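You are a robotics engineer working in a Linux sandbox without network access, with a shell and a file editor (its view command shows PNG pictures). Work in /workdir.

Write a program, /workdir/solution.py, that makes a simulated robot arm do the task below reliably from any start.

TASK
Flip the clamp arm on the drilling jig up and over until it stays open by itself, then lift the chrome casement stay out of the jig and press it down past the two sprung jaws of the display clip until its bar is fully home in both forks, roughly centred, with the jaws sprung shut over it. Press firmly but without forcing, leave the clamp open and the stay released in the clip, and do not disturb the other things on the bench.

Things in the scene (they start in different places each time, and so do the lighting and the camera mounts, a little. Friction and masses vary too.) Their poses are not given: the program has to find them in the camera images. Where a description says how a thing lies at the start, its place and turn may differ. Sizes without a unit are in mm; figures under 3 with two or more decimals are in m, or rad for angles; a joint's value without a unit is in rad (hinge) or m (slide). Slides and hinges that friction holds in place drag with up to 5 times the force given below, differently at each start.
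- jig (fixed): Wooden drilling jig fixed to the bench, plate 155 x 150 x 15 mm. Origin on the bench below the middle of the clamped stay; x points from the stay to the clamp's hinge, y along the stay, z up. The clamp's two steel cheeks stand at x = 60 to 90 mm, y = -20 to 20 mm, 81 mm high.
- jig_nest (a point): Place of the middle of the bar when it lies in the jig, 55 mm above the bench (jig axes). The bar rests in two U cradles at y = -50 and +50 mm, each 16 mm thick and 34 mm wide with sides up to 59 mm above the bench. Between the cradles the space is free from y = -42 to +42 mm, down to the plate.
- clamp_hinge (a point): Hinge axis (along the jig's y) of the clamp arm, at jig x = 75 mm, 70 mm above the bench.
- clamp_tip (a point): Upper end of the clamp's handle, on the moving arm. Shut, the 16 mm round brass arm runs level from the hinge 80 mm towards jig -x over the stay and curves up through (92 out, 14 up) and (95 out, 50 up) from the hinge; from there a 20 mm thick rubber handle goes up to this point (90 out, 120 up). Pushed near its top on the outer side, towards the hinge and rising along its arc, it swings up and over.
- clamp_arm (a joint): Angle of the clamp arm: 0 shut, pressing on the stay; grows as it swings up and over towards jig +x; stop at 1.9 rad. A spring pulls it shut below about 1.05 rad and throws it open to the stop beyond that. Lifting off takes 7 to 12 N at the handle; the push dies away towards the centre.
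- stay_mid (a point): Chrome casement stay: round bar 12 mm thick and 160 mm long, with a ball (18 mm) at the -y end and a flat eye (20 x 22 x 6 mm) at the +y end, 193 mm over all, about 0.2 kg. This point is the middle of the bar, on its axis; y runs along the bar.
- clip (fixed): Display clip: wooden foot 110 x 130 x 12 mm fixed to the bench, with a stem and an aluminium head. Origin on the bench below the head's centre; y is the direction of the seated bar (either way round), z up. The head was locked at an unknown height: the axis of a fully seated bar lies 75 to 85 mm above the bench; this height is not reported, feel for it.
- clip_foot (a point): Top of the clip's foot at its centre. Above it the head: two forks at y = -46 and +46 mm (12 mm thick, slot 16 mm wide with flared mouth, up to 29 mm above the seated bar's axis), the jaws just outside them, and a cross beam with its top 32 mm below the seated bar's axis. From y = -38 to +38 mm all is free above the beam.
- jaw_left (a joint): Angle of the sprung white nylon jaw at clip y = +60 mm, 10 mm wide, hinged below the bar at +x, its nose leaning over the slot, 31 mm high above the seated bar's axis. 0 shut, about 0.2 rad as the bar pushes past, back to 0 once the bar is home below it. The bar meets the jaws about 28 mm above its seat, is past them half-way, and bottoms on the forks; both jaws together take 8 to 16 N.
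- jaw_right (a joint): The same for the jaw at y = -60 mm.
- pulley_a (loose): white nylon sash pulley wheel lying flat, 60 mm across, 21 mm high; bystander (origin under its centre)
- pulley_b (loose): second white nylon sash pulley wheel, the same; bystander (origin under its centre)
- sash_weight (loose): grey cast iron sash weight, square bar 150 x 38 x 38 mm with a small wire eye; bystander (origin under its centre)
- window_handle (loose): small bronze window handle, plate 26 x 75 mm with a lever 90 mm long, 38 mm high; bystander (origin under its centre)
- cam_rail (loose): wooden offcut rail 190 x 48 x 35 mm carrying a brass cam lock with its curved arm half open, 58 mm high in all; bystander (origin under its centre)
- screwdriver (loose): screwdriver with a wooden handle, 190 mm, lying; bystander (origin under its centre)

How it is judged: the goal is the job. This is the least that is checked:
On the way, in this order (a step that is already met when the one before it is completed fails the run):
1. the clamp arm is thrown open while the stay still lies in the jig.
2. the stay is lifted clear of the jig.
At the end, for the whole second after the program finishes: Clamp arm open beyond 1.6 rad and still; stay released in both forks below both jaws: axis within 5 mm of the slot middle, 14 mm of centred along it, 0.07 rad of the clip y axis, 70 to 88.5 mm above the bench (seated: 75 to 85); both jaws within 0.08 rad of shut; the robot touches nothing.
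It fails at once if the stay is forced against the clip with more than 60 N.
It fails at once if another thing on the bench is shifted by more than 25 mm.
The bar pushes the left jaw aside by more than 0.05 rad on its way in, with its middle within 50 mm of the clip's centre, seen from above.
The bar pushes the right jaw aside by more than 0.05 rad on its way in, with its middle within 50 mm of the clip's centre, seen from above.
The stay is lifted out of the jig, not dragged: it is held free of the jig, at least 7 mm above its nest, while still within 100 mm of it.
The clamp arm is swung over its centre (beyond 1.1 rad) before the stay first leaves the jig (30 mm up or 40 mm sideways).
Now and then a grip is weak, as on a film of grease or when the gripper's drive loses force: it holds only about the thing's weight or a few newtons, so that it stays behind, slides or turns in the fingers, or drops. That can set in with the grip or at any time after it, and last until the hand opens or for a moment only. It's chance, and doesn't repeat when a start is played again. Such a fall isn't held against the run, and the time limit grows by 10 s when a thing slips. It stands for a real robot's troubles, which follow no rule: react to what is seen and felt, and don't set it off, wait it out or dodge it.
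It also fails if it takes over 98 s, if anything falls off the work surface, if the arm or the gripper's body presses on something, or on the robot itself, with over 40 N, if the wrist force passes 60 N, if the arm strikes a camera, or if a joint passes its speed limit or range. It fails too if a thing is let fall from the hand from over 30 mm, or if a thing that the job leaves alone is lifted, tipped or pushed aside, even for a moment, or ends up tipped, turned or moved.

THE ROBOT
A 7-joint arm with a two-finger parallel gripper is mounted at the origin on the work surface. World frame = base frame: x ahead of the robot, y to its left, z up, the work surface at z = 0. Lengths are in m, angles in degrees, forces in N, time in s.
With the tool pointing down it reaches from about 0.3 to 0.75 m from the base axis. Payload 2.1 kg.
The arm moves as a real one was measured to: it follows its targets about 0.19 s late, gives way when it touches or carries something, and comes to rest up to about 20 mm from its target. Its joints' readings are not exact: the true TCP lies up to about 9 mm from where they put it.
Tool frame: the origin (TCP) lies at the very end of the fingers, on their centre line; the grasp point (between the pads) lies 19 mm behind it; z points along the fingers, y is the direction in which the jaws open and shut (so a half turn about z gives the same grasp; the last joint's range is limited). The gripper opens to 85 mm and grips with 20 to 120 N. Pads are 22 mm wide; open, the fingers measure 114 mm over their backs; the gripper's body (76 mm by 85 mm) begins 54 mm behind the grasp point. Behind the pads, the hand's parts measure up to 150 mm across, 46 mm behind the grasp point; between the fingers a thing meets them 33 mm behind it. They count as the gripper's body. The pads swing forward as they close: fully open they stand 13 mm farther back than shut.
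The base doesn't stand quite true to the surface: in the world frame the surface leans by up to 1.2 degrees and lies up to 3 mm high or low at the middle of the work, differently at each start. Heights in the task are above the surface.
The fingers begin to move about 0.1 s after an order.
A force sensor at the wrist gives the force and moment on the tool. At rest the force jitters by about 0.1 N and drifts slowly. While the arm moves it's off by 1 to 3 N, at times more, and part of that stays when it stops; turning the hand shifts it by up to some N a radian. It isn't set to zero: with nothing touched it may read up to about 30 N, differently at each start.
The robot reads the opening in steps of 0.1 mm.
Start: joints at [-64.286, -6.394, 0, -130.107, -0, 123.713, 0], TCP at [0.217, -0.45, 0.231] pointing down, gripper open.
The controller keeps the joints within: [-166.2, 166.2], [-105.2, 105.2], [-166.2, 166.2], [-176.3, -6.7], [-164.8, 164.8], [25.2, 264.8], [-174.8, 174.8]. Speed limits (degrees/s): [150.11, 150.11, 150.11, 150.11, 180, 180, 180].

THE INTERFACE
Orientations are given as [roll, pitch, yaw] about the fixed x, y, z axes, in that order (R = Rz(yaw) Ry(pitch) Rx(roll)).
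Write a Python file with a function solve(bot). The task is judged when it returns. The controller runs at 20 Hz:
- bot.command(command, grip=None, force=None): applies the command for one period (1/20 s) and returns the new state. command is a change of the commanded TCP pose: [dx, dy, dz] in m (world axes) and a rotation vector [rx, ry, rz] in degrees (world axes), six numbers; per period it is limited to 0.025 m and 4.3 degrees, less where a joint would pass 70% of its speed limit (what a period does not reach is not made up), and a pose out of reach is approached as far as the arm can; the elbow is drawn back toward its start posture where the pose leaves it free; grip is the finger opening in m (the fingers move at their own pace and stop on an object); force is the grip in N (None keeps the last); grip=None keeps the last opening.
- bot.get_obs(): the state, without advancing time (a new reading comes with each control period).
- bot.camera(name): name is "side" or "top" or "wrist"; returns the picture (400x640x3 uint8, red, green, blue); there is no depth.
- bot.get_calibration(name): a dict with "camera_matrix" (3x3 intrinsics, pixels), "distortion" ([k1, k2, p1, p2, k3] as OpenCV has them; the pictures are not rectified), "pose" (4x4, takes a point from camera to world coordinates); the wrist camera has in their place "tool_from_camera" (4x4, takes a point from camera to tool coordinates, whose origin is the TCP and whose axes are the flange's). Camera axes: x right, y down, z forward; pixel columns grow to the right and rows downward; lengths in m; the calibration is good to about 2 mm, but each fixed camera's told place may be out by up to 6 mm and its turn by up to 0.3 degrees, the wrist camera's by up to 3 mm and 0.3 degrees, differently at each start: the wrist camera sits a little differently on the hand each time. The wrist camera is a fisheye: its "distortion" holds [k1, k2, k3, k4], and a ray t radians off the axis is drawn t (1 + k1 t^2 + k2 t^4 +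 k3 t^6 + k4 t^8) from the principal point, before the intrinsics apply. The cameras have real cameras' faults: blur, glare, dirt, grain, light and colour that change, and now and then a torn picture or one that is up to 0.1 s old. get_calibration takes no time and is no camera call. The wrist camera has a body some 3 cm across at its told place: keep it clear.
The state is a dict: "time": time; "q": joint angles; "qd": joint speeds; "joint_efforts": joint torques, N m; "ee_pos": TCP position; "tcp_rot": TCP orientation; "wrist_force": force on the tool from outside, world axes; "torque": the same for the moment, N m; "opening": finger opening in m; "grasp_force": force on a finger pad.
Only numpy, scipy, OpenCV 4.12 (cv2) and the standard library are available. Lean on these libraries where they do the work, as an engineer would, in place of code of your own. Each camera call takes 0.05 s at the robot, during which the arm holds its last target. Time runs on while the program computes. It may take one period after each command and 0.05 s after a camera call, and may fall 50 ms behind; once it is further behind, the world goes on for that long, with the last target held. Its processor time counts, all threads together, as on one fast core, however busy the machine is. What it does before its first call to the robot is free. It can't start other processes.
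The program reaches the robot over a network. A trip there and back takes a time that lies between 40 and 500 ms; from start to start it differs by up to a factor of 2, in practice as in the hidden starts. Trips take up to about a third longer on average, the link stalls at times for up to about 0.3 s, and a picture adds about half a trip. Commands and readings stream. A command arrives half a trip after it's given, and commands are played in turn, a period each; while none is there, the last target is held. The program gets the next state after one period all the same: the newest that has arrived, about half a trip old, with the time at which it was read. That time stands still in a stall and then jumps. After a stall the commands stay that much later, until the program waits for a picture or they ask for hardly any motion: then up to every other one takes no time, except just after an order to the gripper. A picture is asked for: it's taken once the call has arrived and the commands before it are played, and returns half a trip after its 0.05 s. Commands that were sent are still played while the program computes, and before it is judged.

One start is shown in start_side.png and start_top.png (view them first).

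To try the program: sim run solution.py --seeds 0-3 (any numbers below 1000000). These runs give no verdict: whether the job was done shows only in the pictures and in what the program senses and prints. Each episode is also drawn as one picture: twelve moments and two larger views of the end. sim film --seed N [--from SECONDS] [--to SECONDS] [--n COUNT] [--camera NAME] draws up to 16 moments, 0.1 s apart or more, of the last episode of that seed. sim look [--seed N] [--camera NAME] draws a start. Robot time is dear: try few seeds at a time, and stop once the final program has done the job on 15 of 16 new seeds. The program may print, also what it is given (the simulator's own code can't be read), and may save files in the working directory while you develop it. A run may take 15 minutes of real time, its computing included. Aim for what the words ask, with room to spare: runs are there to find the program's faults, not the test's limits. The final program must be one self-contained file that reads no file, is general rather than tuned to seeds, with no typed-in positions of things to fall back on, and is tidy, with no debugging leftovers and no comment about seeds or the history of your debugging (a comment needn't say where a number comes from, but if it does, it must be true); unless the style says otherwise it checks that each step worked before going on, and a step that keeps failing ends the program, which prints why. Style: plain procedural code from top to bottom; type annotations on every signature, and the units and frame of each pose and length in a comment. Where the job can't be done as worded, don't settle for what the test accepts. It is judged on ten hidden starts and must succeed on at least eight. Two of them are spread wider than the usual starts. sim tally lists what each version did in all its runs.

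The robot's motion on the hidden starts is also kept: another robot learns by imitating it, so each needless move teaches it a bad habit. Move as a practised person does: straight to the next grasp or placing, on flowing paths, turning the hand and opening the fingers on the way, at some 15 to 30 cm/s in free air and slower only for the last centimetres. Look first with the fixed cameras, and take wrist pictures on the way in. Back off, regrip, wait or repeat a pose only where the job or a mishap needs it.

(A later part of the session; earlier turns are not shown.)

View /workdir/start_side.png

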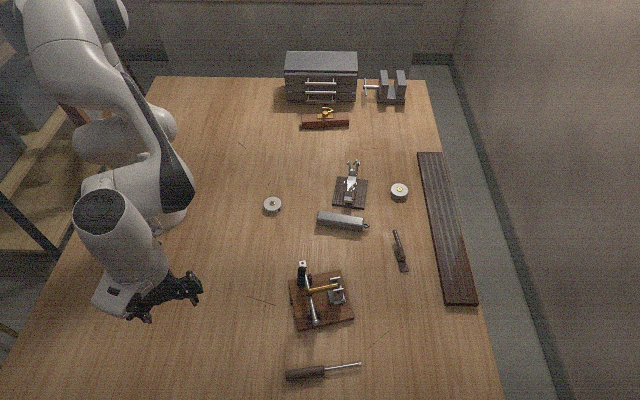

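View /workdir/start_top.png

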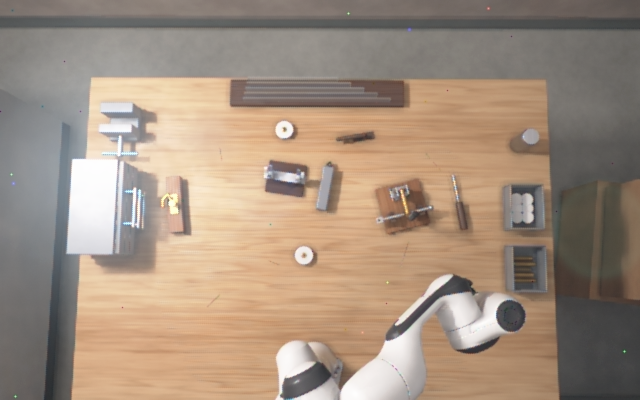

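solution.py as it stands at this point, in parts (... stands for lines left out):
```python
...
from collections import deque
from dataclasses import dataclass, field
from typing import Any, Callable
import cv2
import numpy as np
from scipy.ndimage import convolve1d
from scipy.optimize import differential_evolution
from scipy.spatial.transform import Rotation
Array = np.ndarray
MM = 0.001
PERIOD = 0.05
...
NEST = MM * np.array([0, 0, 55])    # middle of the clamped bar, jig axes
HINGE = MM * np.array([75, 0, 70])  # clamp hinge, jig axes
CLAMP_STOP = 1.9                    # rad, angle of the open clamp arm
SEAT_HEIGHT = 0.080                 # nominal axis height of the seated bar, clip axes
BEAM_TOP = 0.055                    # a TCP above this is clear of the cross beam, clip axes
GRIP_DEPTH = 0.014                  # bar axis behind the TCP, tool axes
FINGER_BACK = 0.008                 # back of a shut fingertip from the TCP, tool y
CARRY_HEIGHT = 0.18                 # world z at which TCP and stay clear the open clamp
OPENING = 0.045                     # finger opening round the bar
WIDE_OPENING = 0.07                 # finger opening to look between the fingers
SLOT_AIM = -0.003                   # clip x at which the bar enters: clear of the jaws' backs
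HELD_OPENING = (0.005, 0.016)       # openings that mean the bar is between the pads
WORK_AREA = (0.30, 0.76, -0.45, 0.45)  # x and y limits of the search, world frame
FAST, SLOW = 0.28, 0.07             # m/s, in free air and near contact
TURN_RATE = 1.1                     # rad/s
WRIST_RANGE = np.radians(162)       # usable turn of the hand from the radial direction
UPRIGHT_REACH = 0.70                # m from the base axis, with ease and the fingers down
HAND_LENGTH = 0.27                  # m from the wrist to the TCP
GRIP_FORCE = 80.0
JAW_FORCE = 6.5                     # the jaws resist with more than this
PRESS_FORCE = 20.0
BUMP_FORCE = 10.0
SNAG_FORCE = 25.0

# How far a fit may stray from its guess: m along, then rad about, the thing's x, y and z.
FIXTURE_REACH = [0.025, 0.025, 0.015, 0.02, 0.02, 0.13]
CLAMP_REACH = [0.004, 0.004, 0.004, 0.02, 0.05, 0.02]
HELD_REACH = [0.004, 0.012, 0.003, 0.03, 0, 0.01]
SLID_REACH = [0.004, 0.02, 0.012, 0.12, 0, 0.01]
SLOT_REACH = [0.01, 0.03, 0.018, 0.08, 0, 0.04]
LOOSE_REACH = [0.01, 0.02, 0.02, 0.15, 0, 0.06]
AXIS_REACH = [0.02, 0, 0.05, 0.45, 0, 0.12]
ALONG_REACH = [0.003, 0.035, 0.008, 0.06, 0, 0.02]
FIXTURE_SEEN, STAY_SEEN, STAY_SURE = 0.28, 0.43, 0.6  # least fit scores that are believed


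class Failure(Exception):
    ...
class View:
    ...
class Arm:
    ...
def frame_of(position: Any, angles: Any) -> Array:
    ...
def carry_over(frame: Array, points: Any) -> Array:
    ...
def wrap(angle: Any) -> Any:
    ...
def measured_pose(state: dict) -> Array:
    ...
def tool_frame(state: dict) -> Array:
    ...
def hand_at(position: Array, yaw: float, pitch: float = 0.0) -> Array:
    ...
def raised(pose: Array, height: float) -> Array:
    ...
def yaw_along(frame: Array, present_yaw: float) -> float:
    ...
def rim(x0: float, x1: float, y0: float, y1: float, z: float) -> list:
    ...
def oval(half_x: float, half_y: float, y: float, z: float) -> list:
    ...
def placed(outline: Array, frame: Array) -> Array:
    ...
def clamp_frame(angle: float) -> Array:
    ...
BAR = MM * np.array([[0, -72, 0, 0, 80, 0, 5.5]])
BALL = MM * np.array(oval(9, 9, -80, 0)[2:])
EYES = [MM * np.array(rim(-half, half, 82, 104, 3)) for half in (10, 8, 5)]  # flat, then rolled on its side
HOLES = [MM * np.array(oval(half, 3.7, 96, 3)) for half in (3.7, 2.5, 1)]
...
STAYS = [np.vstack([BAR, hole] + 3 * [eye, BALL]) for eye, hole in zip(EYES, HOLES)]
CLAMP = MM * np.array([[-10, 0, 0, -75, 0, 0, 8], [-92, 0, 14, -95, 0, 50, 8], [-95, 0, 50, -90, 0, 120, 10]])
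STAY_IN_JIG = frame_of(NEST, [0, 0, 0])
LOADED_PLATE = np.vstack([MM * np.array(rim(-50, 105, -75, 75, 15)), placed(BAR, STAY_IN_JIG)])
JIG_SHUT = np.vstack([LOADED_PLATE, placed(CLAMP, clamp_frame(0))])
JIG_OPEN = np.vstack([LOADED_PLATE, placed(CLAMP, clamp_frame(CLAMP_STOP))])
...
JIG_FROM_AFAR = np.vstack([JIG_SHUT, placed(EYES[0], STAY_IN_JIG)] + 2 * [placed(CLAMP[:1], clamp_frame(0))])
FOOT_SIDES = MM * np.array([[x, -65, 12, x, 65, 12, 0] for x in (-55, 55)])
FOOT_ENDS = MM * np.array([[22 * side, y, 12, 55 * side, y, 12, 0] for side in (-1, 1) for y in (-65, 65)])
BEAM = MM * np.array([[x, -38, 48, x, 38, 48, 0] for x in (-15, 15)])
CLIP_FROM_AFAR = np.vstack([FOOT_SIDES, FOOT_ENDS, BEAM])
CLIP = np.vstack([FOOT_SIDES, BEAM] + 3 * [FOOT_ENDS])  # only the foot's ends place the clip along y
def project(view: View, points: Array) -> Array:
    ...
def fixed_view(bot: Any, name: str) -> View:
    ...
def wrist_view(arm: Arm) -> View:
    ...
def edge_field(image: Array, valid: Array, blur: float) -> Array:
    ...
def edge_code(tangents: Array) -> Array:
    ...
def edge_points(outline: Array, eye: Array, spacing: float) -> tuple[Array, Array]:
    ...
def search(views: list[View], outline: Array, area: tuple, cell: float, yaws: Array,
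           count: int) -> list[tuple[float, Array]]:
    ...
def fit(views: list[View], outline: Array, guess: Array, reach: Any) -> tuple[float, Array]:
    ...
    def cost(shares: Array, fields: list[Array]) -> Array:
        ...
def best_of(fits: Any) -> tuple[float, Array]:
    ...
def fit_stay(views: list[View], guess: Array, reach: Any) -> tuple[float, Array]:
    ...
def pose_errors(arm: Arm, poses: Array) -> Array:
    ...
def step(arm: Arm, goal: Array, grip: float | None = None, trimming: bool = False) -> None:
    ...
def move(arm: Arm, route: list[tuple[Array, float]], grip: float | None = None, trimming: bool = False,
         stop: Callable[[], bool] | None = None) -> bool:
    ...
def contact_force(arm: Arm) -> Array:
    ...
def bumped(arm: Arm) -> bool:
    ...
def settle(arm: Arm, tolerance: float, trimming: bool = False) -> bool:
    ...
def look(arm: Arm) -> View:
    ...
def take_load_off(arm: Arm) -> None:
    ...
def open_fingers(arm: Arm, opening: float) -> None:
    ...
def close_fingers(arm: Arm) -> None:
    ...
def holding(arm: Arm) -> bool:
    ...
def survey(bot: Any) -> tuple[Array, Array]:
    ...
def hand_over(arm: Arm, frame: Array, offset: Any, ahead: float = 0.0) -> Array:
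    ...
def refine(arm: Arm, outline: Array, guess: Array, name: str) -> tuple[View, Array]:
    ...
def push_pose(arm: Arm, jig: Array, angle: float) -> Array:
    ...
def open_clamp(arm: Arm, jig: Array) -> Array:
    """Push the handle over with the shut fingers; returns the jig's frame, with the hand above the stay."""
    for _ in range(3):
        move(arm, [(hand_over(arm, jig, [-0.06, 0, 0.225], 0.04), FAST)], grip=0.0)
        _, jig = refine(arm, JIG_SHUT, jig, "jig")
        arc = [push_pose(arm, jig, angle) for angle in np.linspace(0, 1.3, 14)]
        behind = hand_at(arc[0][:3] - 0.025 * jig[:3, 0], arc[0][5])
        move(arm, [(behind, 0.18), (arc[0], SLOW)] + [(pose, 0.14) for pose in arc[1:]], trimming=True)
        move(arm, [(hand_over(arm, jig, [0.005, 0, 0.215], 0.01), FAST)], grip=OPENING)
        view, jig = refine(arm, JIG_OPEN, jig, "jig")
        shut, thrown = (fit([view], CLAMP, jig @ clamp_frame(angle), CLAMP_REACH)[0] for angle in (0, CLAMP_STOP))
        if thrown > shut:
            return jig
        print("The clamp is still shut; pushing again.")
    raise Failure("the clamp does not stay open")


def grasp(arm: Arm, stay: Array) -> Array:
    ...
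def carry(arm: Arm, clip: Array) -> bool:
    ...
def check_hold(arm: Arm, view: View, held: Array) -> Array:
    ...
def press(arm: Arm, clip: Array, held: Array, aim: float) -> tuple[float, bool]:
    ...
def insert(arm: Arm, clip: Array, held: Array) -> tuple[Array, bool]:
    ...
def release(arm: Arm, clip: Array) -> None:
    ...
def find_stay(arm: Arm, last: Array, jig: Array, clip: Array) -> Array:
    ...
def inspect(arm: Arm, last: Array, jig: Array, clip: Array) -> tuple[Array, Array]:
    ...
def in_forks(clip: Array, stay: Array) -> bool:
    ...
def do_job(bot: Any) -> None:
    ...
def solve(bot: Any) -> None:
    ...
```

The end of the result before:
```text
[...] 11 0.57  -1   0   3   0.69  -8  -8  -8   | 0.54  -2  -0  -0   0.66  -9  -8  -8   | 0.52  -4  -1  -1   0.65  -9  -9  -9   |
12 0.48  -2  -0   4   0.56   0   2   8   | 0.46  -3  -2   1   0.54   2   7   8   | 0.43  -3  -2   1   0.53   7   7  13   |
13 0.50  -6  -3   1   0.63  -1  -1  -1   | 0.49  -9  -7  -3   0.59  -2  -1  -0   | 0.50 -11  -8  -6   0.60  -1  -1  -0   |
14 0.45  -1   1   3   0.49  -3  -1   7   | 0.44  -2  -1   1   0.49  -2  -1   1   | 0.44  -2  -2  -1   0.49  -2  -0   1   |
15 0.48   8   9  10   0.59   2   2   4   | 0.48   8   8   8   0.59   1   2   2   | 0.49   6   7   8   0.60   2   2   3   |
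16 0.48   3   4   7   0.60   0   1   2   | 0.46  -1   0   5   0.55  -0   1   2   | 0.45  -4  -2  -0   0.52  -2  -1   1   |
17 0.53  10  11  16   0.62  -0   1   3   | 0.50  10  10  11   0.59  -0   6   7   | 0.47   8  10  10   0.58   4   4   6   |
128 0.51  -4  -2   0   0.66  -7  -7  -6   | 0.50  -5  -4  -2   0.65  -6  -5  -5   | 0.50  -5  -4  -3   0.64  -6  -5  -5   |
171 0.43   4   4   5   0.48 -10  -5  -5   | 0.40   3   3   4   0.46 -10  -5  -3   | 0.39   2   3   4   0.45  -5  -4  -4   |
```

```bash
cd /workdir; python3 - <<'E'
s=open('solution.py').read()
def rep(a,b):
    global s
    assert a in s,a
    s=s.replace(a,b)
rep('''        arc = [push''','''        jig[2, 3] = min(jig[2, 3], 0.008)  # a push too low still works, one too high slips over the tip
        arc = [push''')
rep("SLOT_REACH = [0.01, 0.03, 0.018, 0.08, 0, 0.04]","SLOT_REACH = [0.01, 0.03, 0.018, 0.08, 0, 0.02]")
open('solution.py','w').write(s)
E
cat solution.py; awk 'length>120' solution.py
```

```text
"""Open the jig's clamp, lift out the casement stay and press it into the display clip.

Units are m, rad, N and s unless a comment says otherwise.
A "frame" is a 4x4 matrix that takes points from a thing's own axes to the world.
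A "hand pose" is the TCP's [x, y, z, roll, pitch, yaw] in the world frame.
"""
from collections import deque
from dataclasses import dataclass, field
from typing import Any, Callable

import cv2
import numpy as np
from scipy.ndimage import convolve1d
from scipy.optimize import differential_evolution
from scipy.spatial.transform import Rotation

Array = np.ndarray
MM = 0.001
PERIOD = 0.05

# Sizes in m, in the axes of the thing they belong to.
NEST = MM * np.array([0, 0, 55])    # middle of the clamped bar, jig axes
HINGE = MM * np.array([75, 0, 70])  # clamp hinge, jig axes
CLAMP_STOP = 1.9                    # rad, angle of the open clamp arm
SEAT_HEIGHT = 0.080                 # nominal axis height of the seated bar, clip axes
BEAM_TOP = 0.055                    # a TCP above this is clear of the cross beam, clip axes
GRIP_DEPTH = 0.014                  # bar axis behind the TCP, tool axes
FINGER_BACK = 0.008                 # back of a shut fingertip from the TCP, tool y
CARRY_HEIGHT = 0.18                 # world z at which TCP and stay clear the open clamp
OPENING = 0.045                     # finger opening round the bar
WIDE_OPENING = 0.07                 # finger opening to look between the fingers
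SLOT_AIM = -0.003                   # clip x at which the bar enters: clear of the jaws' backs
HELD_OPENING = (0.005, 0.016)       # openings that mean the bar is between the pads
WORK_AREA = (0.30, 0.76, -0.45, 0.45)  # x and y limits of the search, world frame

FAST, SLOW = 0.28, 0.07             # m/s, in free air and near contact
TURN_RATE = 1.1                     # rad/s
WRIST_RANGE = np.radians(162)       # usable turn of the hand from the radial direction
UPRIGHT_REACH = 0.70                # m from the base axis, with ease and the fingers down
HAND_LENGTH = 0.27                  # m from the wrist to the TCP
GRIP_FORCE = 80.0
JAW_FORCE = 6.5                     # the jaws resist with more than this
PRESS_FORCE = 20.0
BUMP_FORCE = 10.0
SNAG_FORCE = 25.0

# How far a fit may stray from its guess: m along, then rad about, the thing's x, y and z.
FIXTURE_REACH = [0.025, 0.025, 0.015, 0.02, 0.02, 0.13]
CLAMP_REACH = [0.004, 0.004, 0.004, 0.02, 0.05, 0.02]
HELD_REACH = [0.004, 0.012, 0.003, 0.03, 0, 0.01]
SLID_REACH = [0.004, 0.02, 0.012, 0.12, 0, 0.01]
SLOT_REACH = [0.01, 0.03, 0.018, 0.08, 0, 0.02]
LOOSE_REACH = [0.01, 0.02, 0.02, 0.15, 0, 0.06]
AXIS_REACH = [0.02, 0, 0.05, 0.45, 0, 0.12]
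ALONG_REACH = [0.003, 0.035, 0.008, 0.06, 0, 0.02]
FIXTURE_SEEN, STAY_SEEN, STAY_SURE = 0.28, 0.43, 0.6  # least fit scores that are believed


class Failure(Exception):
    """A step could not be done; the message says why."""


@dataclass
class View:
    """A picture free of lens distortion."""
    image: Array
    valid: Array  # 1 where the picture shows the scene
    lens: Array   # 3x3 intrinsics, pixels
    frame: Array  # camera to world


@dataclass
class Arm:
    """The robot with its latest state and what it has been told."""
    bot: Any
    state: dict
    goal: Array    # hand pose that is wanted
    target: Array  # hand pose that was commanded: the goal plus the trim
    free_force: Array  # wrist force when the hand last stood in free air, world axes
    trim: Array = field(default_factory=lambda: np.zeros(6))  # m and rad, world frame
    trail: deque = field(default_factory=lambda: deque(maxlen=28))  # the latest goals


# ---------------------------------------------------------------- geometry

def frame_of(position: Any, angles: Any) -> Array:
    """Frame from a position (m) and roll, pitch, yaw (rad), both in the parent's axes."""
    frame = np.eye(4)
    frame[:3, :3] = Rotation.from_euler("xyz", angles).as_matrix()
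    frame[:3, 3] = position
    return frame


def carry_over(frame: Array, points: Any) -> Array:
    """Points (m) taken from a frame's own axes to its parent's."""
    return np.asarray(points) @ frame[:3, :3].T + frame[:3, 3]


def wrap(angle: Any) -> Any:
    """The same angle within -pi to pi."""
    return (angle + np.pi) % (2 * np.pi) - np.pi


def measured_pose(state: dict) -> Array:
    """Hand pose that the joint readings give."""
    roll, pitch, yaw = np.radians(state["tcp_rot"])
    return np.r_[state["ee_pos"], roll % (2 * np.pi), pitch, yaw]


def tool_frame(state: dict) -> Array:
    """Tool frame that the joint readings give."""
    return frame_of(state["ee_pos"], np.radians(state["tcp_rot"]))


def hand_at(position: Array, yaw: float, pitch: float = 0.0) -> Array:
    """Hand pose with the fingers down and the TCP at a world position (m)."""
    return np.r_[position, np.pi, pitch, yaw]


def raised(pose: Array, height: float) -> Array:
    """A hand pose moved up by a height (m)."""
    return pose + [0, 0, height, 0, 0, 0]


def yaw_along(frame: Array, present_yaw: float) -> float:
    """The nearest hand yaw in the wrist's range that lays tool x along a frame's y."""
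    along = np.arctan2(frame[1, 1], frame[0, 1])
    radial = np.arctan2(frame[1, 3], frame[0, 3])
    options = [radial + wrap(yaw - radial) for yaw in (along, along + np.pi)]
    return min((yaw for yaw in options if abs(yaw - radial) < WRIST_RANGE),
               key=lambda yaw: abs(yaw - present_yaw))


# ---------------------------------------------------------------- outlines
# An outline has a row [start xyz, end xyz, radius] (m, the thing's own axes) for each
# sharp edge (radius 0) and each round rod.

def rim(x0: float, x1: float, y0: float, y1: float, z: float) -> list:
    """Outline rows of a level rectangle, in the unit of the arguments."""
    corners = [[x0, y0, z], [x1, y0, z], [x1, y1, z], [x0, y1, z]]
    return [corners[i - 1] + corners[i] + [0] for i in range(4)]


def oval(half_x: float, half_y: float, y: float, z: float) -> list:
    """Six outline rows round a level ellipse centred at (0, y, z), in the unit of the arguments."""
    corners = [[half_x * np.cos(angle), y + half_y * np.sin(angle), z] for angle in np.radians(np.arange(30, 391, 60))]
    return [start + end + [0] for start, end in zip(corners, corners[1:])]


def placed(outline: Array, frame: Array) -> Array:
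    """An outline taken from a frame's own axes to its parent's."""
    return np.c_[carry_over(frame, outline[:, :3]), carry_over(frame, outline[:, 3:6]), outline[:, 6]]


def clamp_frame(angle: float) -> Array:
    """Frame of the clamp arm in jig axes, with its origin on the hinge."""
    return frame_of(HINGE, [0, angle, 0])


BAR = MM * np.array([[0, -72, 0, 0, 80, 0, 5.5]])
BALL = MM * np.array(oval(9, 9, -80, 0)[2:])
EYES = [MM * np.array(rim(-half, half, 82, 104, 3)) for half in (10, 8, 5)]  # flat, then rolled on its side
HOLES = [MM * np.array(oval(half, 3.7, 96, 3)) for half in (3.7, 2.5, 1)]
# Rows that are listed several times weigh more. Highlights blur the chrome bar, so its ends lead.
STAYS = [np.vstack([BAR, hole] + 3 * [eye, BALL]) for eye, hole in zip(EYES, HOLES)]
CLAMP = MM * np.array([[-10, 0, 0, -75, 0, 0, 8], [-92, 0, 14, -95, 0, 50, 8], [-95, 0, 50, -90, 0, 120, 10]])
STAY_IN_JIG = frame_of(NEST, [0, 0, 0])
LOADED_PLATE = np.vstack([MM * np.array(rim(-50, 105, -75, 75, 15)), placed(BAR, STAY_IN_JIG)])
JIG_SHUT = np.vstack([LOADED_PLATE, placed(CLAMP, clamp_frame(0))])
JIG_OPEN = np.vstack([LOADED_PLATE, placed(CLAMP, clamp_frame(CLAMP_STOP))])
# From afar it is the brass arm that tells the jig from other plates.
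JIG_FROM_AFAR = np.vstack([JIG_SHUT, placed(EYES[0], STAY_IN_JIG)] + 2 * [placed(CLAMP[:1], clamp_frame(0))])
FOOT_SIDES = MM * np.array([[x, -65, 12, x, 65, 12, 0] for x in (-55, 55)])
FOOT_ENDS = MM * np.array([[22 * side, y, 12, 55 * side, y, 12, 0] for side in (-1, 1) for y in (-65, 65)])
BEAM = MM * np.array([[x, -38, 48, x, 38, 48, 0] for x in (-15, 15)])
CLIP_FROM_AFAR = np.vstack([FOOT_SIDES, FOOT_ENDS, BEAM])
CLIP = np.vstack([FOOT_SIDES, BEAM] + 3 * [FOOT_ENDS])  # only the foot's ends place the clip along y


# ---------------------------------------------------------------- vision

def project(view: View, points: Array) -> Array:
    """Pixels at which points (m, in the axes that the view's frame leads to) appear."""
    matrix = view.lens @ np.linalg.inv(view.frame)[:3]
    rays = points @ matrix[:, :3].T + matrix[:, 3]
    return (rays[..., :2] / np.maximum(rays[..., 2:], MM)).astype(np.float32)


def fixed_view(bot: Any, name: str) -> View:
    """A picture from one of the fixed cameras."""
    calibration = bot.get_calibration(name)
    image = cv2.undistort(bot.camera(name), calibration["camera_matrix"], calibration["distortion"])
    return View(image, np.ones(image.shape[:2], np.uint8), calibration["camera_matrix"], calibration["pose"])


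def wrist_view(arm: Arm) -> View:
    """A wrist picture redrawn as a pinhole picture, with the gripper masked out."""
    image = arm.bot.camera("wrist")
    arm.state = arm.bot.get_obs()
    calibration = arm.bot.get_calibration("wrist")
    lens = np.array([[250.0, 0, 360], [0, 250, 270], [0, 0, 1]])
    maps = cv2.fisheye.initUndistortRectifyMap(calibration["camera_matrix"], calibration["distortion"],
                                               np.eye(3), lens, (720, 440), cv2.CV_16SC2)
    valid = cv2.remap(np.ones(image.shape[:2], np.uint8), *maps, cv2.INTER_NEAREST)
    view = View(cv2.remap(image, *maps, cv2.INTER_LINEAR), valid, lens, calibration["tool_from_camera"])
    half = arm.state["opening"] / 2
    gripper = np.array([[-0.012, -half - 0.016, 0.003], [-0.012, half + 0.016, 0.003],  # m, tool axes
                        [-0.02, 0.08, -0.055], [-0.02, 0.08, -0.1], [-0.02, -0.08, -0.1], [-0.02, -0.08, -0.055]])
    cv2.fillPoly(valid, [project(view, gripper).astype(np.int32)], 0)
    if half > 0.02:
        gap = np.array([[-0.016, 0.003 - half, 0.003], [-0.016, half - 0.003, 0.003],  # m, tool axes
                        [0, half - 0.008, -0.053], [0, 0.008 - half, -0.053]])
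        cv2.fillPoly(valid, [project(view, gap).astype(np.int32)], 1)
    view.frame = tool_frame(arm.state) @ view.frame
    return view


def edge_field(image: Array, valid: Array, blur: float) -> Array:
    """Per pixel, edge strength relative to the surroundings times (cos, sin) of twice the edge normal's angle."""
    smooth = cv2.GaussianBlur(np.log(image.astype(np.float32) + 20), (0, 0), blur)
    smooth = cv2.transform(smooth, 2.5 * np.eye(3) - 0.5)  # colour counts more than shade
    gx, gy = cv2.Sobel(smooth, -1, 1, 0, scale=1 / 8), cv2.Sobel(smooth, -1, 0, 1, scale=1 / 8)
    xx, yy, xy = (cv2.transform(term, np.ones((1, 3))) for term in (gx * gx, gy * gy, gx * gy))
    inside = cv2.erode(valid, np.ones((7, 7), np.uint8))
    strength = np.sqrt(xx + yy) * inside + 1e-6
    weight = inside / (strength * (0.5 * strength + cv2.blur(strength, (21, 21)) + 0.01))
    return np.dstack([(xx - yy) * weight, 2 * xy * weight])


def edge_code(tangents: Array) -> Array:
    """What the edge field holds on unit edges with these directions in the picture."""
    twice = 2 * np.arctan2(tangents[:, 1], tangents[:, 0])
    return -np.c_[np.cos(twice), np.sin(twice)].astype(np.float32)


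def edge_points(outline: Array, eye: Array, spacing: float) -> tuple[Array, Array]:
    """Points (m) and tangents along an outline as seen from the eye, all in the outline's axes."""
    points, tangents = [], []
    for row in outline:
        start, span, radius = row[:3], row[3:6] - row[:3], row[6]
        count = max(2, round(np.linalg.norm(span) / spacing))
        aside = np.cross(span, eye - start)
        for offset in (-radius, radius) if radius else (0,):
            points.append(start + np.outer((np.arange(count) + 0.5) / count, span)
                          + offset * aside / np.linalg.norm(aside))
            tangents.append(np.tile(span / np.linalg.norm(span), (count, 1)))
    return np.vstack(points), np.vstack(tangents)


def search(views: list[View], outline: Array, area: tuple, cell: float, yaws: Array,
           count: int) -> list[tuple[float, Array]]:
    """The best few (score, frame) for a thing's level edges on a grid over the bench.

    area is (x0, x1, y0, y1) and cell the grid's pitch, both in m in the world frame.
    """
    points, tangents = edge_points(outline[outline[:, 2] == outline[:, 5]], np.array([0, 0, 10.0]), 1.5 * cell)
    pad = int(np.linalg.norm(points[:, :2], axis=1).max() / cell) + 2
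    nx, ny = int((area[1] - area[0]) / cell), int((area[3] - area[2]) / cell)
    x, y = np.meshgrid(area[0] + cell * np.arange(-pad, nx + pad), area[2] + cell * np.arange(-pad, ny + pad))
    levels = np.round(points[:, 2], 2)
    plans = {}
    for level in np.unique(levels):
        plane = np.dstack([x, y, np.full_like(x, points[levels == level, 2].mean())])
        fields = []
        for view in views:
            pixels = project(view, plane)
            fields.append(edge_field(cv2.remap(view.image, pixels, None, cv2.INTER_LINEAR),
                                     cv2.remap(view.valid, pixels, None, cv2.INTER_NEAREST), 0.6))
        plans[level] = cv2.split(cv2.GaussianBlur(np.mean(fields, axis=0), (0, 0), 0.7))
    scores = np.zeros((len(yaws), ny, nx), np.float32)
    for score, yaw in zip(scores, yaws):
        turn = Rotation.from_euler("z", yaw)
        cells = np.round(turn.apply(points)[:, :2] / cell).astype(int) + pad
        for (i, j), code, level in zip(cells, edge_code(turn.apply(tangents)), levels):
            for weight, plan in zip(code, plans[level]):
                score += weight * plan[j:j + ny, i:i + nx]
    best, found = scores.max(axis=0) / len(points), []
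    for _ in range(count):
        j, i = np.unravel_index(best.argmax(), best.shape)
        position = [area[0] + i * cell, area[2] + j * cell, 0]
        found.append((float(best[j, i]), frame_of(position, [0, 0, yaws[scores[:, j, i].argmax()]])))
        cv2.circle(best, (int(i), int(j)), int(0.03 / cell), -1, -1)
    return found


def fit(views: list[View], outline: Array, guess: Array, reach: Any) -> tuple[float, Array]:
    """(score, frame) that best lays an outline on the edges in the pictures.

    reach bounds the shift (m) along and the turn (rad) about each axis of the guessed frame.
    """
    probes = []
    for view in views:
        local = View(view.image, view.valid, view.lens, np.linalg.inv(guess) @ view.frame)
        points, tangents = edge_points(outline, local.frame[:3, 3], 0.005)
        codes = edge_code(project(local, points + 0.005 * tangents) - project(local, points))
        in_sight = float(cv2.remap(view.valid, project(local, points[None]), None, cv2.INTER_NEAREST).sum())
        probes.append((local, points, codes.ravel() / (max(in_sight, 0.6 * len(points)) * len(views))))
    edges = [edge_field(view.image, view.valid, 0.8) for view in views]

    def cost(shares: Array, fields: list[Array]) -> Array:
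< truncated lines 301-373 >
... poses.T])
    for goal in convolve1d(path, window / window.sum(), axis=0, mode="nearest"):
        step(arm, goal, grip, trimming)
        if stop and stop():
            return False
    return True


def contact_force(arm: Arm) -> Array:
    """Force on the hand from what it touches, world axes."""
    return arm.state["wrist_force"] - arm.free_force


def bumped(arm: Arm) -> bool:
    """Whether the hand has run into something."""
    return np.linalg.norm(contact_force(arm)) > BUMP_FORCE


def settle(arm: Arm, tolerance: float, trimming: bool = False) -> bool:
    """Wait, 1.5 s at most, for the TCP to slow down within a tolerance (m) of its goal; False on a bump."""
    for _ in range(30):
        if bumped(arm):
            return False
        if np.linalg.norm(arm.goal[:3] - arm.state["ee_pos"]) < tolerance and np.abs(arm.state["qd"]).max() < 8:
            break
        step(arm, arm.goal, trimming=trimming)
    return True


def look(arm: Arm) -> View:
    """A wrist picture, taken as the arm comes to rest; the force is zeroed there too."""
    settle(arm, 0.03)
    view = wrist_view(arm)
    arm.free_force = arm.state["wrist_force"]
    # The controller drops what it cannot follow; after that, count from where the hand really is.
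    error = pose_errors(arm, arm.goal)
    if np.linalg.norm(error[:3]) > 0.025:
        arm.goal, arm.target = arm.goal - error, arm.target - error
    return view


def take_load_off(arm: Arm) -> None:
    """Bring the target back up to where the hand really is."""
    move(arm, [(raised(arm.goal, max(arm.state["ee_pos"][2] - arm.target[2], 0)), 0.15)])


def open_fingers(arm: Arm, opening: float) -> None:
    """Order an opening (m) and wait until the bar is free."""
    for _ in range(20):
        step(arm, arm.goal, opening)
        if arm.state["opening"] > HELD_OPENING[1]:
            return


def close_fingers(arm: Arm) -> None:
    """Close until the pads grip the bar firmly or meet, for 1.5 s at most."""
    for _ in range(30):
        step(arm, arm.goal, 0.0)
        if arm.state["opening"] < HELD_OPENING[0] or (holding(arm) and arm.state["grasp_force"] > GRIP_FORCE / 2):
            return


def holding(arm: Arm) -> bool:
    """Whether the fingers stand as they do with the bar between them."""
    return HELD_OPENING[0] < arm.state["opening"] < HELD_OPENING[1]


# ---------------------------------------------------------------- the job

def survey(bot: Any) -> tuple[Array, Array]:
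    """Frames of the jig and the clip from the fixed cameras."""
    yaws = np.radians(np.arange(-60, 61, 6))  # the hinge and the jaws lie on the side away from the robot
    for _ in range(3):
        views = [fixed_view(bot, "top"), fixed_view(bot, "side")]
        clip_score, clip = search(views, CLIP_FROM_AFAR, WORK_AREA, 0.004, yaws, 1)[0]
        for jig_score, jig in search(views, JIG_FROM_AFAR, WORK_AREA, 0.004, yaws, 4):
            if clip_score > 0.3 and jig_score > 0.18 and np.linalg.norm(jig[:3, 3] - clip[:3, 3]) > 0.12:
                return jig, clip
    raise Failure("the fixed cameras do not show both the jig and the clip")


def hand_over(arm: Arm, frame: Array, offset: Any, ahead: float = 0.0) -> Array:
    """Hand pose with tool x along a frame's y, at an offset (m) in that frame plus ahead (m) along tool x."""
    yaw = yaw_along(frame, arm.goal[5])
    return hand_at(carry_over(frame, offset) + ahead * np.array([np.cos(yaw), np.sin(yaw), 0]), yaw)


def refine(arm: Arm, outline: Array, guess: Array, name: str) -> tuple[View, Array]:
    """A wrist picture and the frame of the jig or the clip in it."""
    for _ in range(3):
        view = look(arm)
        score, frame = fit([view], outline, guess, FIXTURE_REACH)
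        if score > FIXTURE_SEEN:
            return view, frame
    raise Failure(f"the wrist camera does not show the {name}")


def push_pose(arm: Arm, jig: Array, angle: float) -> Array:
    """Hand pose with the back of the shut fingers on the handle when the clamp stands at an angle (rad)."""
    contact = carry_over(clamp_frame(angle), [-0.101, 0, 0.095])  # m, jig axes: outer side, near the top
    pose = hand_over(arm, jig, contact - [FINGER_BACK, 0, 0])
    # Far out, the fingers lean forward so that the wrist stays within reach.
    lean = np.clip((np.linalg.norm(pose[:2]) - UPRIGHT_REACH) / HAND_LENGTH, 0, 0.55)
    pose[3] += lean * np.sign(jig[:2, 0] @ [-np.sin(pose[5]), np.cos(pose[5])])
    return pose


def open_clamp(arm: Arm, jig: Array) -> Array:
    """Push the handle over with the shut fingers; returns the jig's frame, with the hand above the stay."""
    for _ in range(3):
        move(arm, [(hand_over(arm, jig, [-0.06, 0, 0.225], 0.04), FAST)], grip=0.0)
        _, jig = refine(arm, JIG_SHUT, jig, "jig")
        jig[2, 3] = min(jig[2, 3], 0.008)  # a push too low still works, one too high slips over the tip
        arc = [push_pose(arm, jig, angle) for angle in np.linspace(0, 1.3, 14)]
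        behind = hand_at(arc[0][:3] - 0.025 * jig[:3, 0], arc[0][5])
        move(arm, [(behind, 0.18), (arc[0], SLOW)] + [(pose, 0.14) for pose in arc[1:]], trimming=True)
        move(arm, [(hand_over(arm, jig, [0.005, 0, 0.215], 0.01), FAST)], grip=OPENING)
        view, jig = refine(arm, JIG_OPEN, jig, "jig")
        shut, thrown = (fit([view], CLAMP, jig @ clamp_frame(angle), CLAMP_REACH)[0] for angle in (0, CLAMP_STOP))
        if thrown > shut:
            return jig
        print("The clamp is still shut; pushing again.")
    raise Failure("the clamp does not stay open")


def grasp(arm: Arm, stay: Array) -> Array:
    """Close the fingers on the middle of the bar; returns the stay's frame in tool axes."""
    pose = raised(hand_over(arm, stay, [0, 0, 0]), -GRIP_DEPTH)
    above = raised(pose, np.clip(arm.goal[2] - pose[2], 0.03, 0.1))
    route = [(above, FAST), (raised(pose, 0.025), 0.2), (pose, SLOW)]
    if not (move(arm, route, OPENING, trimming=True, stop=lambda: bumped(arm)) and settle(arm, 0.007, trimming=True)):
        take_load_off(arm)
    for _ in range(2):
        close_fingers(arm)
        if arm.state["grasp_force"] > GRIP_FORCE / 2 or not holding(arm):
            break
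        print("The grip feels weak; gripping again.")
        open_fingers(arm, OPENING)
    else:
        close_fingers(arm)
    # The pads centre the bar and square it to tool x.
    seen = np.linalg.inv(tool_frame(arm.state)) @ stay
    pitch, turn = np.arcsin(-seen[2, 1]), -np.sign(seen[0, 1]) * np.pi / 2
    return frame_of(seen[:3, 3] * [1, 0, 1], [np.pi, 0, 0]) @ frame_of([0, 0, 0], [pitch, 0, turn])


def carry(arm: Arm, clip: Array) -> bool:
    """Lift the stay straight up and bring it over the clip; False if it leaves the fingers or snags."""
    start = arm.goal
    top = raised(start, CARRY_HEIGHT - start[2])
    route = [(raised(start, 0.02), 0.12), (top, FAST), (hand_over(arm, clip, [0, 0, 0.15]), FAST)]
    if move(arm, route, stop=lambda: not holding(arm) or contact_force(arm)[2] < -SNAG_FORCE):
        return True
    if holding(arm):
        print("The stay snags; putting it back.")
        move(arm, [(raised(start, arm.goal[2] - start[2]), 0.15), (start, 0.15)])
        settle(arm, 0.01)
        open_fingers(arm, OPENING)
    return False


def check_hold(arm: Arm, view: View, held: Array) -> Array:
    """The stay's frame in tool axes as a wrist picture shows it, held being the frame expected."""
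    tool = tool_frame(arm.state)
    score, stay = fit_stay([view], tool @ held, HELD_REACH)
    if score < STAY_SURE:
        slid_score, slid = best_of(fit([view], STAYS[0], tool @ held @ frame_of([0, 0, 0], [pitch, 0, 0]), SLID_REACH)
                                   for pitch in (-0.5, -0.25, 0, 0.25, 0.5))
        if slid_score > max(STAY_SURE, score + 0.1):
            print("The stay has moved in the fingers.")
            score, stay = slid_score, slid
    return np.linalg.inv(tool) @ stay if score > STAY_SEEN else held


def press(arm: Arm, clip: Array, held: Array, aim: float) -> tuple[float, bool]:
    """Lower the bar at clip x = aim (m) until it stops, and take the load off.

    Returns the height (m, clip axes) at which it stopped, and whether it felt as if the bar took the load.
    """
    mouth = hand_over(arm, clip, [aim, 0, SEAT_HEIGHT + 0.04])
    mouth[4] = np.arctan(-held[2, 1] / held[0, 1])  # levels a bar that has turned in the fingers
    to_bar = Rotation.from_euler("xyz", mouth[3:]).apply(held[:3, 3])  # m, world axes
    mouth[:3] -= to_bar
    lined_up = raised(mouth, min(0.02, arm.goal[2] - mouth[2]))
    move(arm, [(lined_up, 0.15), (raised(lined_up, -0.05), SLOW)], trimming=True,
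         stop=lambda: arm.goal[2] < lined_up[2] - 0.02)

    # The arm is a spring, softer with reach: a bounded lead (m) of the target bounds the force.
    lead = np.clip(0.1 * np.sum(mouth[:2] ** 2), 0.026, 0.05)
    heights, forces = [], []  # of the TCP, world z
    for _ in range(160):
        heights.append(arm.state["ee_pos"][2])
        forces.append(contact_force(arm)[2])
        drop = np.clip(arm.target[2] - heights[-1] + lead, 0, SLOW * PERIOD)
        stopped = drop < MM and np.ptp(heights[-7:]) < 0.6 * MM
        if not holding(arm) or (stopped and forces[-1] > PRESS_FORCE):
            break
        if stopped:
            lead = min(lead + 0.7 * MM, 0.07)
        step(arm, raised(arm.goal, -drop), trimming=heights[-1] > mouth[2] + 0.005)
    take_load_off(arm)

    # Fingers that slide past the bar feel no jaws on the way and end up on the cross beam.
    bottom = heights[-1] - clip[2, 3]
    felt_jaws = any(force > JAW_FORCE and height > heights[-1] + 0.008 for height, force in zip(heights, forces))
    return bottom + to_bar[2], holding(arm) and (felt_jaws or bottom > BEAM_TOP)


def insert(arm: Arm, clip: Array, held: Array) -> tuple[Array, bool]:
    """Line the bar up by sight and press it in; returns the clip's frame and whether the bar felt home."""
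    aim = SLOT_AIM
    for _ in range(3):
        view, clip = refine(arm, CLIP, clip, "clip")
        if not holding(arm):
            return clip, False
        held = check_hold(arm, view, held)
        height, felt_home = press(arm, clip, held, aim)
        if height < SEAT_HEIGHT + 0.02 or not holding(arm):
            return clip, felt_home
        print("The bar stopped on top of the clip; lifting it to aim again.")
        aim -= 0.004 * np.sign(carry_over(np.linalg.inv(clip), arm.state["ee_pos"])[0])
        move(arm, [(raised(arm.goal, 0.045), 0.15)])
    raise Failure("the bar does not enter the forks")


def release(arm: Arm, clip: Array) -> None:
    """Let go and draw back to where the wrist camera sees the whole stay between the fingers."""
    open_fingers(arm, WIDE_OPENING)
    move(arm, [(raised(arm.goal, 0.03), 0.2), (hand_over(arm, clip, [0, 0, 0.175], 0.03), FAST)])


def find_stay(arm: Arm, last: Array, jig: Array, clip: Array) -> Array:
    """Frame of the lost stay, with the hand above it; last is its frame when it was lost."""
    # A rolled eye looks much like the ball, so the stay is taken not to have turned end for end.
    yaws = np.arctan2(-last[0, 1], last[1, 1]) + np.radians(np.arange(-88, 89, 4))
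    bench = (jig[2, 3] + clip[2, 3]) / 2  # m, world z
    for x, y, _ in (last[:3, 3], (jig[:3, 3] + clip[:3, 3]) / 2, jig[:3, 3], clip[:3, 3]):
        # The first picture is taken from the robot's side, so that the second one gives depth.
        spot = frame_of([x, y, 0], [0, 0, np.arctan2(y, x)])
        clear = raised(arm.goal, max(CARRY_HEIGHT - arm.goal[2], 0))
        move(arm, [(clear, FAST), (hand_over(arm, spot, [-0.08, 0, 0.25], 0.05), FAST)], grip=WIDE_OPENING)
        first, found, area = look(arm), [], (x - 0.18, x + 0.18, y - 0.18, y + 0.18)
        for height in (0.008, 0.05, 0.1):
            lift = frame_of([0, 0, bench + height], [0, 0, 0])
            for _, guess in search([first], placed(STAYS[0], lift), area, 0.003, yaws, 2):
                found.append(fit([first], STAYS[0], guess @ lift, LOOSE_REACH))
        score, stay = best_of(found)
        if score < STAY_SEEN:
            continue
        close = hand_over(arm, stay, [0, 0, 0], 0.02)
        move(arm, [(raised(close, 0.21 - close[2]), FAST)])
        views = [first, look(arm)]
        _, stay = fit(views, BAR, stay, AXIS_REACH)
        score, stay = fit_stay(views, stay, ALONG_REACH)
        if score > STAY_SEEN:
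            stay[2, 3] = max(stay[2, 3], bench + 0.009)
            return stay
    raise Failure("the stay slipped away and cannot be found")


def inspect(arm: Arm, last: Array, jig: Array, clip: Array) -> tuple[Array, Array]:
    """Frames of the clip and of the released stay, whose frame in the fingers was last."""
    turn = 0 if last[:3, 1] @ clip[:3, 1] > 0 else np.pi
    for _ in range(2):
        view, clip = refine(arm, CLIP, clip, "clip")
        score, stay = fit_stay([view], clip @ frame_of([0, 0, SEAT_HEIGHT + 0.008], [0, 0, turn]), SLOT_REACH)
        if score > STAY_SEEN:
            return clip, stay
    print("The stay is not in the forks; looking for it.")
    return clip, find_stay(arm, last, jig, clip)


def in_forks(clip: Array, stay: Array) -> bool:
    """Whether the bar lies along the slot, be it on the jaws or under them."""
    local = np.linalg.inv(clip) @ stay
    x, y, z = local[:3, 3]
    return abs(x) < 0.015 and abs(y) < 0.04 and z > SEAT_HEIGHT - 0.025 and abs(local[0, 1]) < 0.15


def do_job(bot: Any) -> None:
    """Open the clamp, then move the stay until it is both felt and seen to be home."""
    jig, clip = survey(bot)
    state = bot.get_obs()
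    arm = Arm(bot, state, measured_pose(state), measured_pose(state), state["wrist_force"])
    jig = open_clamp(arm, jig)
    stay = jig @ STAY_IN_JIG
    for _ in range(4):
        held = grasp(arm, stay)
        if not in_forks(clip, stay) and not carry(arm, clip):
            print("The stay did not come along; looking for it.")
            stay = find_stay(arm, tool_frame(arm.state) @ held, jig, clip)
            continue
        clip, felt_home = insert(arm, clip, held)
        stay = tool_frame(arm.state) @ held
        release(arm, clip)
        clip, stay = inspect(arm, stay, jig, clip)
        across, along, height = (np.linalg.inv(clip) @ stay)[:3, 3]
        print(f"The bar is seen at {across / MM:.0f}, {along / MM:.0f}, {height / MM:.0f} mm in the clip's axes.")
        # A bar that still rests on the jaws lies high, and their noses hold it off towards -x.
        under_jaws = height + 2 * max(-across, 0) < SEAT_HEIGHT + 0.014
        if felt_home and under_jaws and in_forks(clip, stay) and abs(along) < 0.009:
            return
    raise Failure("the stay is still not home after four grips")


def solve(bot: Any) -> None:
    """Do the job, or print why it had to stop."""
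    try:
        do_job(bot)
        print("Done: the clamp is open and the stay is home.")
    except Failure as failure:
        print(f"Stopped: {failure}.")
```

```bash
cd /workdir; python3 - <<'E'
s=open('solution.py').read()
def rep(a,b):
    global s
    assert a in s,a
    s=s.replace(a,b)
rep("carry_over","to_parent");rep("inspect(","find_released(")
rep("yaw: float, pitch: float = 0.0) -> Array:","yaw: float) -> Array:");rep("np.r_[position, np.pi, pitch, yaw]","np.r_[position, np.pi, 0, yaw]")
rep('''    return min((yaw for yaw in options if abs(yaw - radial) < WRIST_RANGE),
               key=lambda yaw: abs(yaw - present_yaw))
''','''    near, far = sorted(options, key=lambda yaw: abs(yaw - present_yaw))
    slack = 0.12 if abs(near - present_yaw) < 0.2 else 0  # rad: no half turn for a small correction
    return near if abs(near - radial) < WRIST_RANGE + slack else far
''')
rep("BAR = MM","# The figures are in mm. The chrome bar is drawn a little thin, as it appears in pictures.\nBAR = MM")
rep('''# Sizes in m, in the axes''','''# Sizes in m, in the axes''')
rep("GRIP_FORCE = 80.0\n","\n# Forces in N.\nGRIP_FORCE = 80.0\n")
rep("PRESS_FORCE = 20.0\n","PRESS_FORCE = 20.0                  # a press ends on a standstill at this force\n")
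rep("BUMP_FORCE = 10.0\n","BUMP_FORCE = 10.0                   # stops a reach for the bar\n")
rep("SNAG_FORCE = 25.0\n","SNAG_FORCE = 25.0                   # stops a lift\n")
rep('''    goal: Array    # hand pose that is wanted
    target: Array  # hand''','''    goal: Array        # hand pose that is wanted
    target: Array      # hand''')
open('solution.py','w').write(s)
E
awk 'length>120' solution.py; sim run solution.py --seeds 2000-2003; sim run solution.py --seeds 2004-2007
```

```text
seed 2000: ran (23.42 s, 1.09 s of it while the program computed)
  peaks (forces smoothed over 0.04 s; joint_speed as a share of its limit): {'wrist_N': 31.77, 'joint_speed': 0.33}
  printed:
    The bar is seen at 2, 0, 79 mm in the clip's axes.
    Done: the clamp is open and the stay is home.
seed 2001: ran (22.89 s, 1.08 s of it while the program computed)
  peaks (forces smoothed over 0.04 s; joint_speed as a share of its limit): {'wrist_N': 28.96, 'joint_speed': 0.26}
  printed:
    The bar is seen at 2, -3, 76 mm in the clip's axes.
    Done: the clamp is open and the stay is home.
seed 2002: ran (22.29 s, 1.17 s of it while the program computed)
  peaks (forces smoothed over 0.04 s; joint_speed as a share of its limit): {'wrist_N': 24.1, 'joint_speed': 0.37}
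  printed:
    The bar is seen at 3, -1, 77 mm in the clip's axes.
    Done: the clamp is open and the stay is home.
seed 2003: ran (24.71 s, 1.02 s of it while the program computed)
  peaks (forces smoothed over 0.04 s; joint_speed as a share of its limit): {'wrist_N': 25.35, 'joint_speed': 0.28}
  printed:
    The bar is seen at 1, 0, 82 mm in the clip's axes.
    Done: the clamp is open and the stay is home.
seed 2000 drawn, picture: /workdir/pics/film_57_2000.png
seed 2001 drawn, picture: /workdir/pics/film_57_2001.png
seed 2002 drawn, picture: /workdir/pics/film_57_2002.png
seed 2003 drawn, picture: /workdir/pics/film_57_2003.png
4 run
seed 2004: ran (21.61 s, 1.38 s of it while the program computed)
  peaks (forces smoothed over 0.04 s; joint_speed as a share of its limit): {'wrist_N': 24.98, 'joint_speed': 0.33}
  printed:
    The bar is seen at 1, -1, 76 mm in the clip's axes.
    Done: the clamp is open and the stay is home.
seed 2005: ran (24.21 s, 1.2 s of it while the program computed)
  peaks (forces smoothed over 0.04 s; joint_speed as a share of its limit): {'wrist_N': 23.26, 'joint_speed': 0.36}
  printed:
    The bar is seen at 1, 2, 85 mm in the clip's axes.
    Done: the clamp is open and the stay is home.
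seed 2006: ran (23.34 s, 1.14 s of it while the program computed)
  peaks (forces smoothed over 0.04 s; joint_speed as a share of its limit): {'wrist_N': 23.59, 'joint_speed': 0.31}
  printed:
    The bar is seen at 2, -2, 84 mm in the clip's axes.
    Done: the clamp is open and the stay is home.
seed 2007: ran (21.41 s, 1.33 s of it while the program computed)
  peaks (forces smoothed over 0.04 s; joint_speed as a share of its limit): {'wrist_N': 25.53, 'joint_speed': 0.32}
  printed:
    The bar is seen at 3, 3, 83 mm in the clip's axes.
    Done: the clamp is open and the stay is home.
seed 2004 drawn, picture: /workdir/pics/film_61_2004.png
seed 2005 drawn, picture: /workdir/pics/film_61_2005.png
seed 2006 drawn, picture: /workdir/pics/film_61_2006.png
seed 2007 drawn, picture: /workdir/pics/film_61_2007.png
4 run
```

View /workdir/pics/film_57_2000.png

```bash
cd /workdir; sim run solution.py --seeds 2008-2011; sim run solution.py --seeds 2012-2015
```

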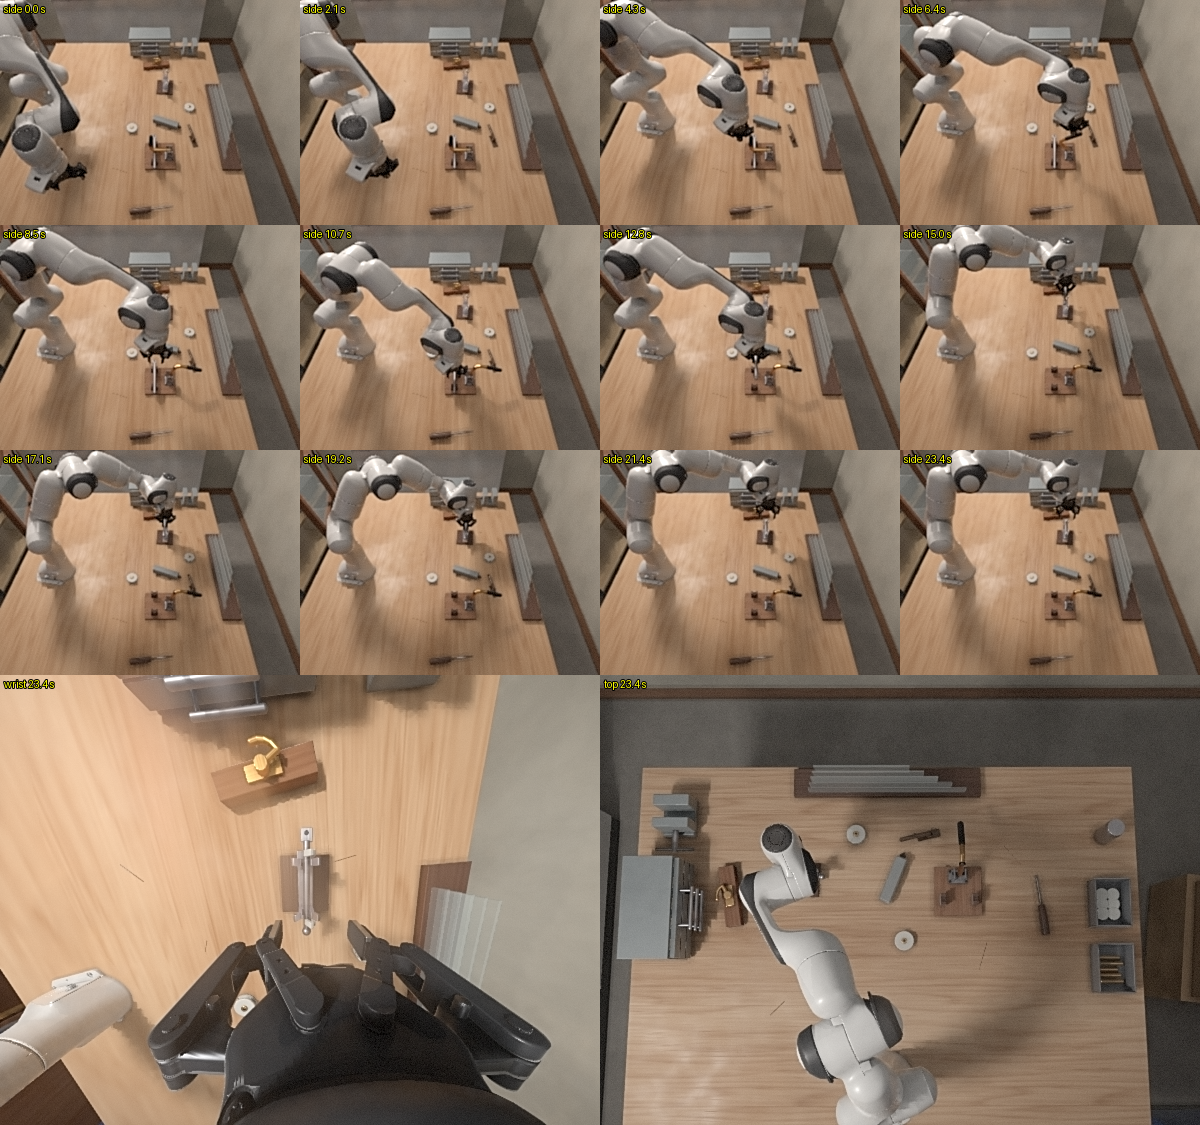

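```text
seed 2008: ran (21.62 s, 0.96 s of it while the program computed)
  peaks (forces smoothed over 0.04 s; joint_speed as a share of its limit): {'wrist_N': 33.86, 'joint_speed': 0.48}
  printed:
    The bar is seen at 1, -4, 80 mm in the clip's axes.
    Done: the clamp is open and the stay is home.
seed 2009: ran (24.65 s, 1.16 s of it while the program computed)
  peaks (forces smoothed over 0.04 s; joint_speed as a share of its limit): {'wrist_N': 25.22, 'joint_speed': 0.35}
  printed:
    The bar is seen at 2, -2, 86 mm in the clip's axes.
    Done: the clamp is open and the stay is home.
seed 2010: ran (27.33 s, 1.24 s of it while the program computed)
  peaks (forces smoothed over 0.04 s; joint_speed as a share of its limit): {'wrist_N': 23.93, 'joint_speed': 0.34}
  printed:
    The bar is seen at 2, -6, 84 mm in the clip's axes.
    Done: the clamp is open and the stay is home.
seed 2011: ran (22.48 s, 1.12 s of it while the program computed)
  peaks (forces smoothed over 0.04 s; joint_speed as a share of its limit): {'wrist_N': 29.03, 'joint_speed': 0.36}
  printed:
    The bar is seen at 1, -1, 88 mm in the clip's axes.
    Done: the clamp is open and the stay is home.
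seed 2008 drawn, picture: /workdir/pics/film_65_2008.png
seed 2009 drawn, picture: /workdir/pics/film_65_2009.png
seed 2010 drawn, picture: /workdir/pics/film_65_2010.png
seed 2011 drawn, picture: /workdir/pics/film_65_2011.png
4 run
seed 2012: ran (23.98 s, 1.19 s of it while the program computed)
  peaks (forces smoothed over 0.04 s; joint_speed as a share of its limit): {'wrist_N': 24.9, 'joint_speed': 0.3}
  printed:
    The bar is seen at 2, -4, 85 mm in the clip's axes.
    Done: the clamp is open and the stay is home.
seed 2013: ran (24.51 s, 0.97 s of it while the program computed)
  peaks (forces smoothed over 0.04 s; joint_speed as a share of its limit): {'wrist_N': 31.82, 'joint_speed': 0.24}
  printed:
    The bar is seen at 1, -5, 81 mm in the clip's axes.
    Done: the clamp is open and the stay is home.
seed 2014: ran (26.31 s, 0.96 s of it while the program computed)
  peaks (forces smoothed over 0.04 s; joint_speed as a share of its limit): {'wrist_N': 24.25, 'joint_speed': 0.32}
  printed:
    The bar is seen at 2, -1, 71 mm in the clip's axes.
    Done: the clamp is open and the stay is home.
seed 2015: ran (22.49 s, 1.33 s of it while the program computed)
  peaks (forces smoothed over 0.04 s; joint_speed as a share of its limit): {'wrist_N': 31.87, 'joint_speed': 0.23}
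  printed:
    The bar is seen at 1, -3, 81 mm in the clip's axes.
    Done: the clamp is open and the stay is home.
seed 2012 drawn, picture: /workdir/pics/film_69_2012.png
seed 2013 drawn, picture: /workdir/pics/film_69_2013.png
seed 2014 drawn, picture: /workdir/pics/film_69_2014.png
seed 2015 drawn, picture: /workdir/pics/film_69_2015.png
4 run
```

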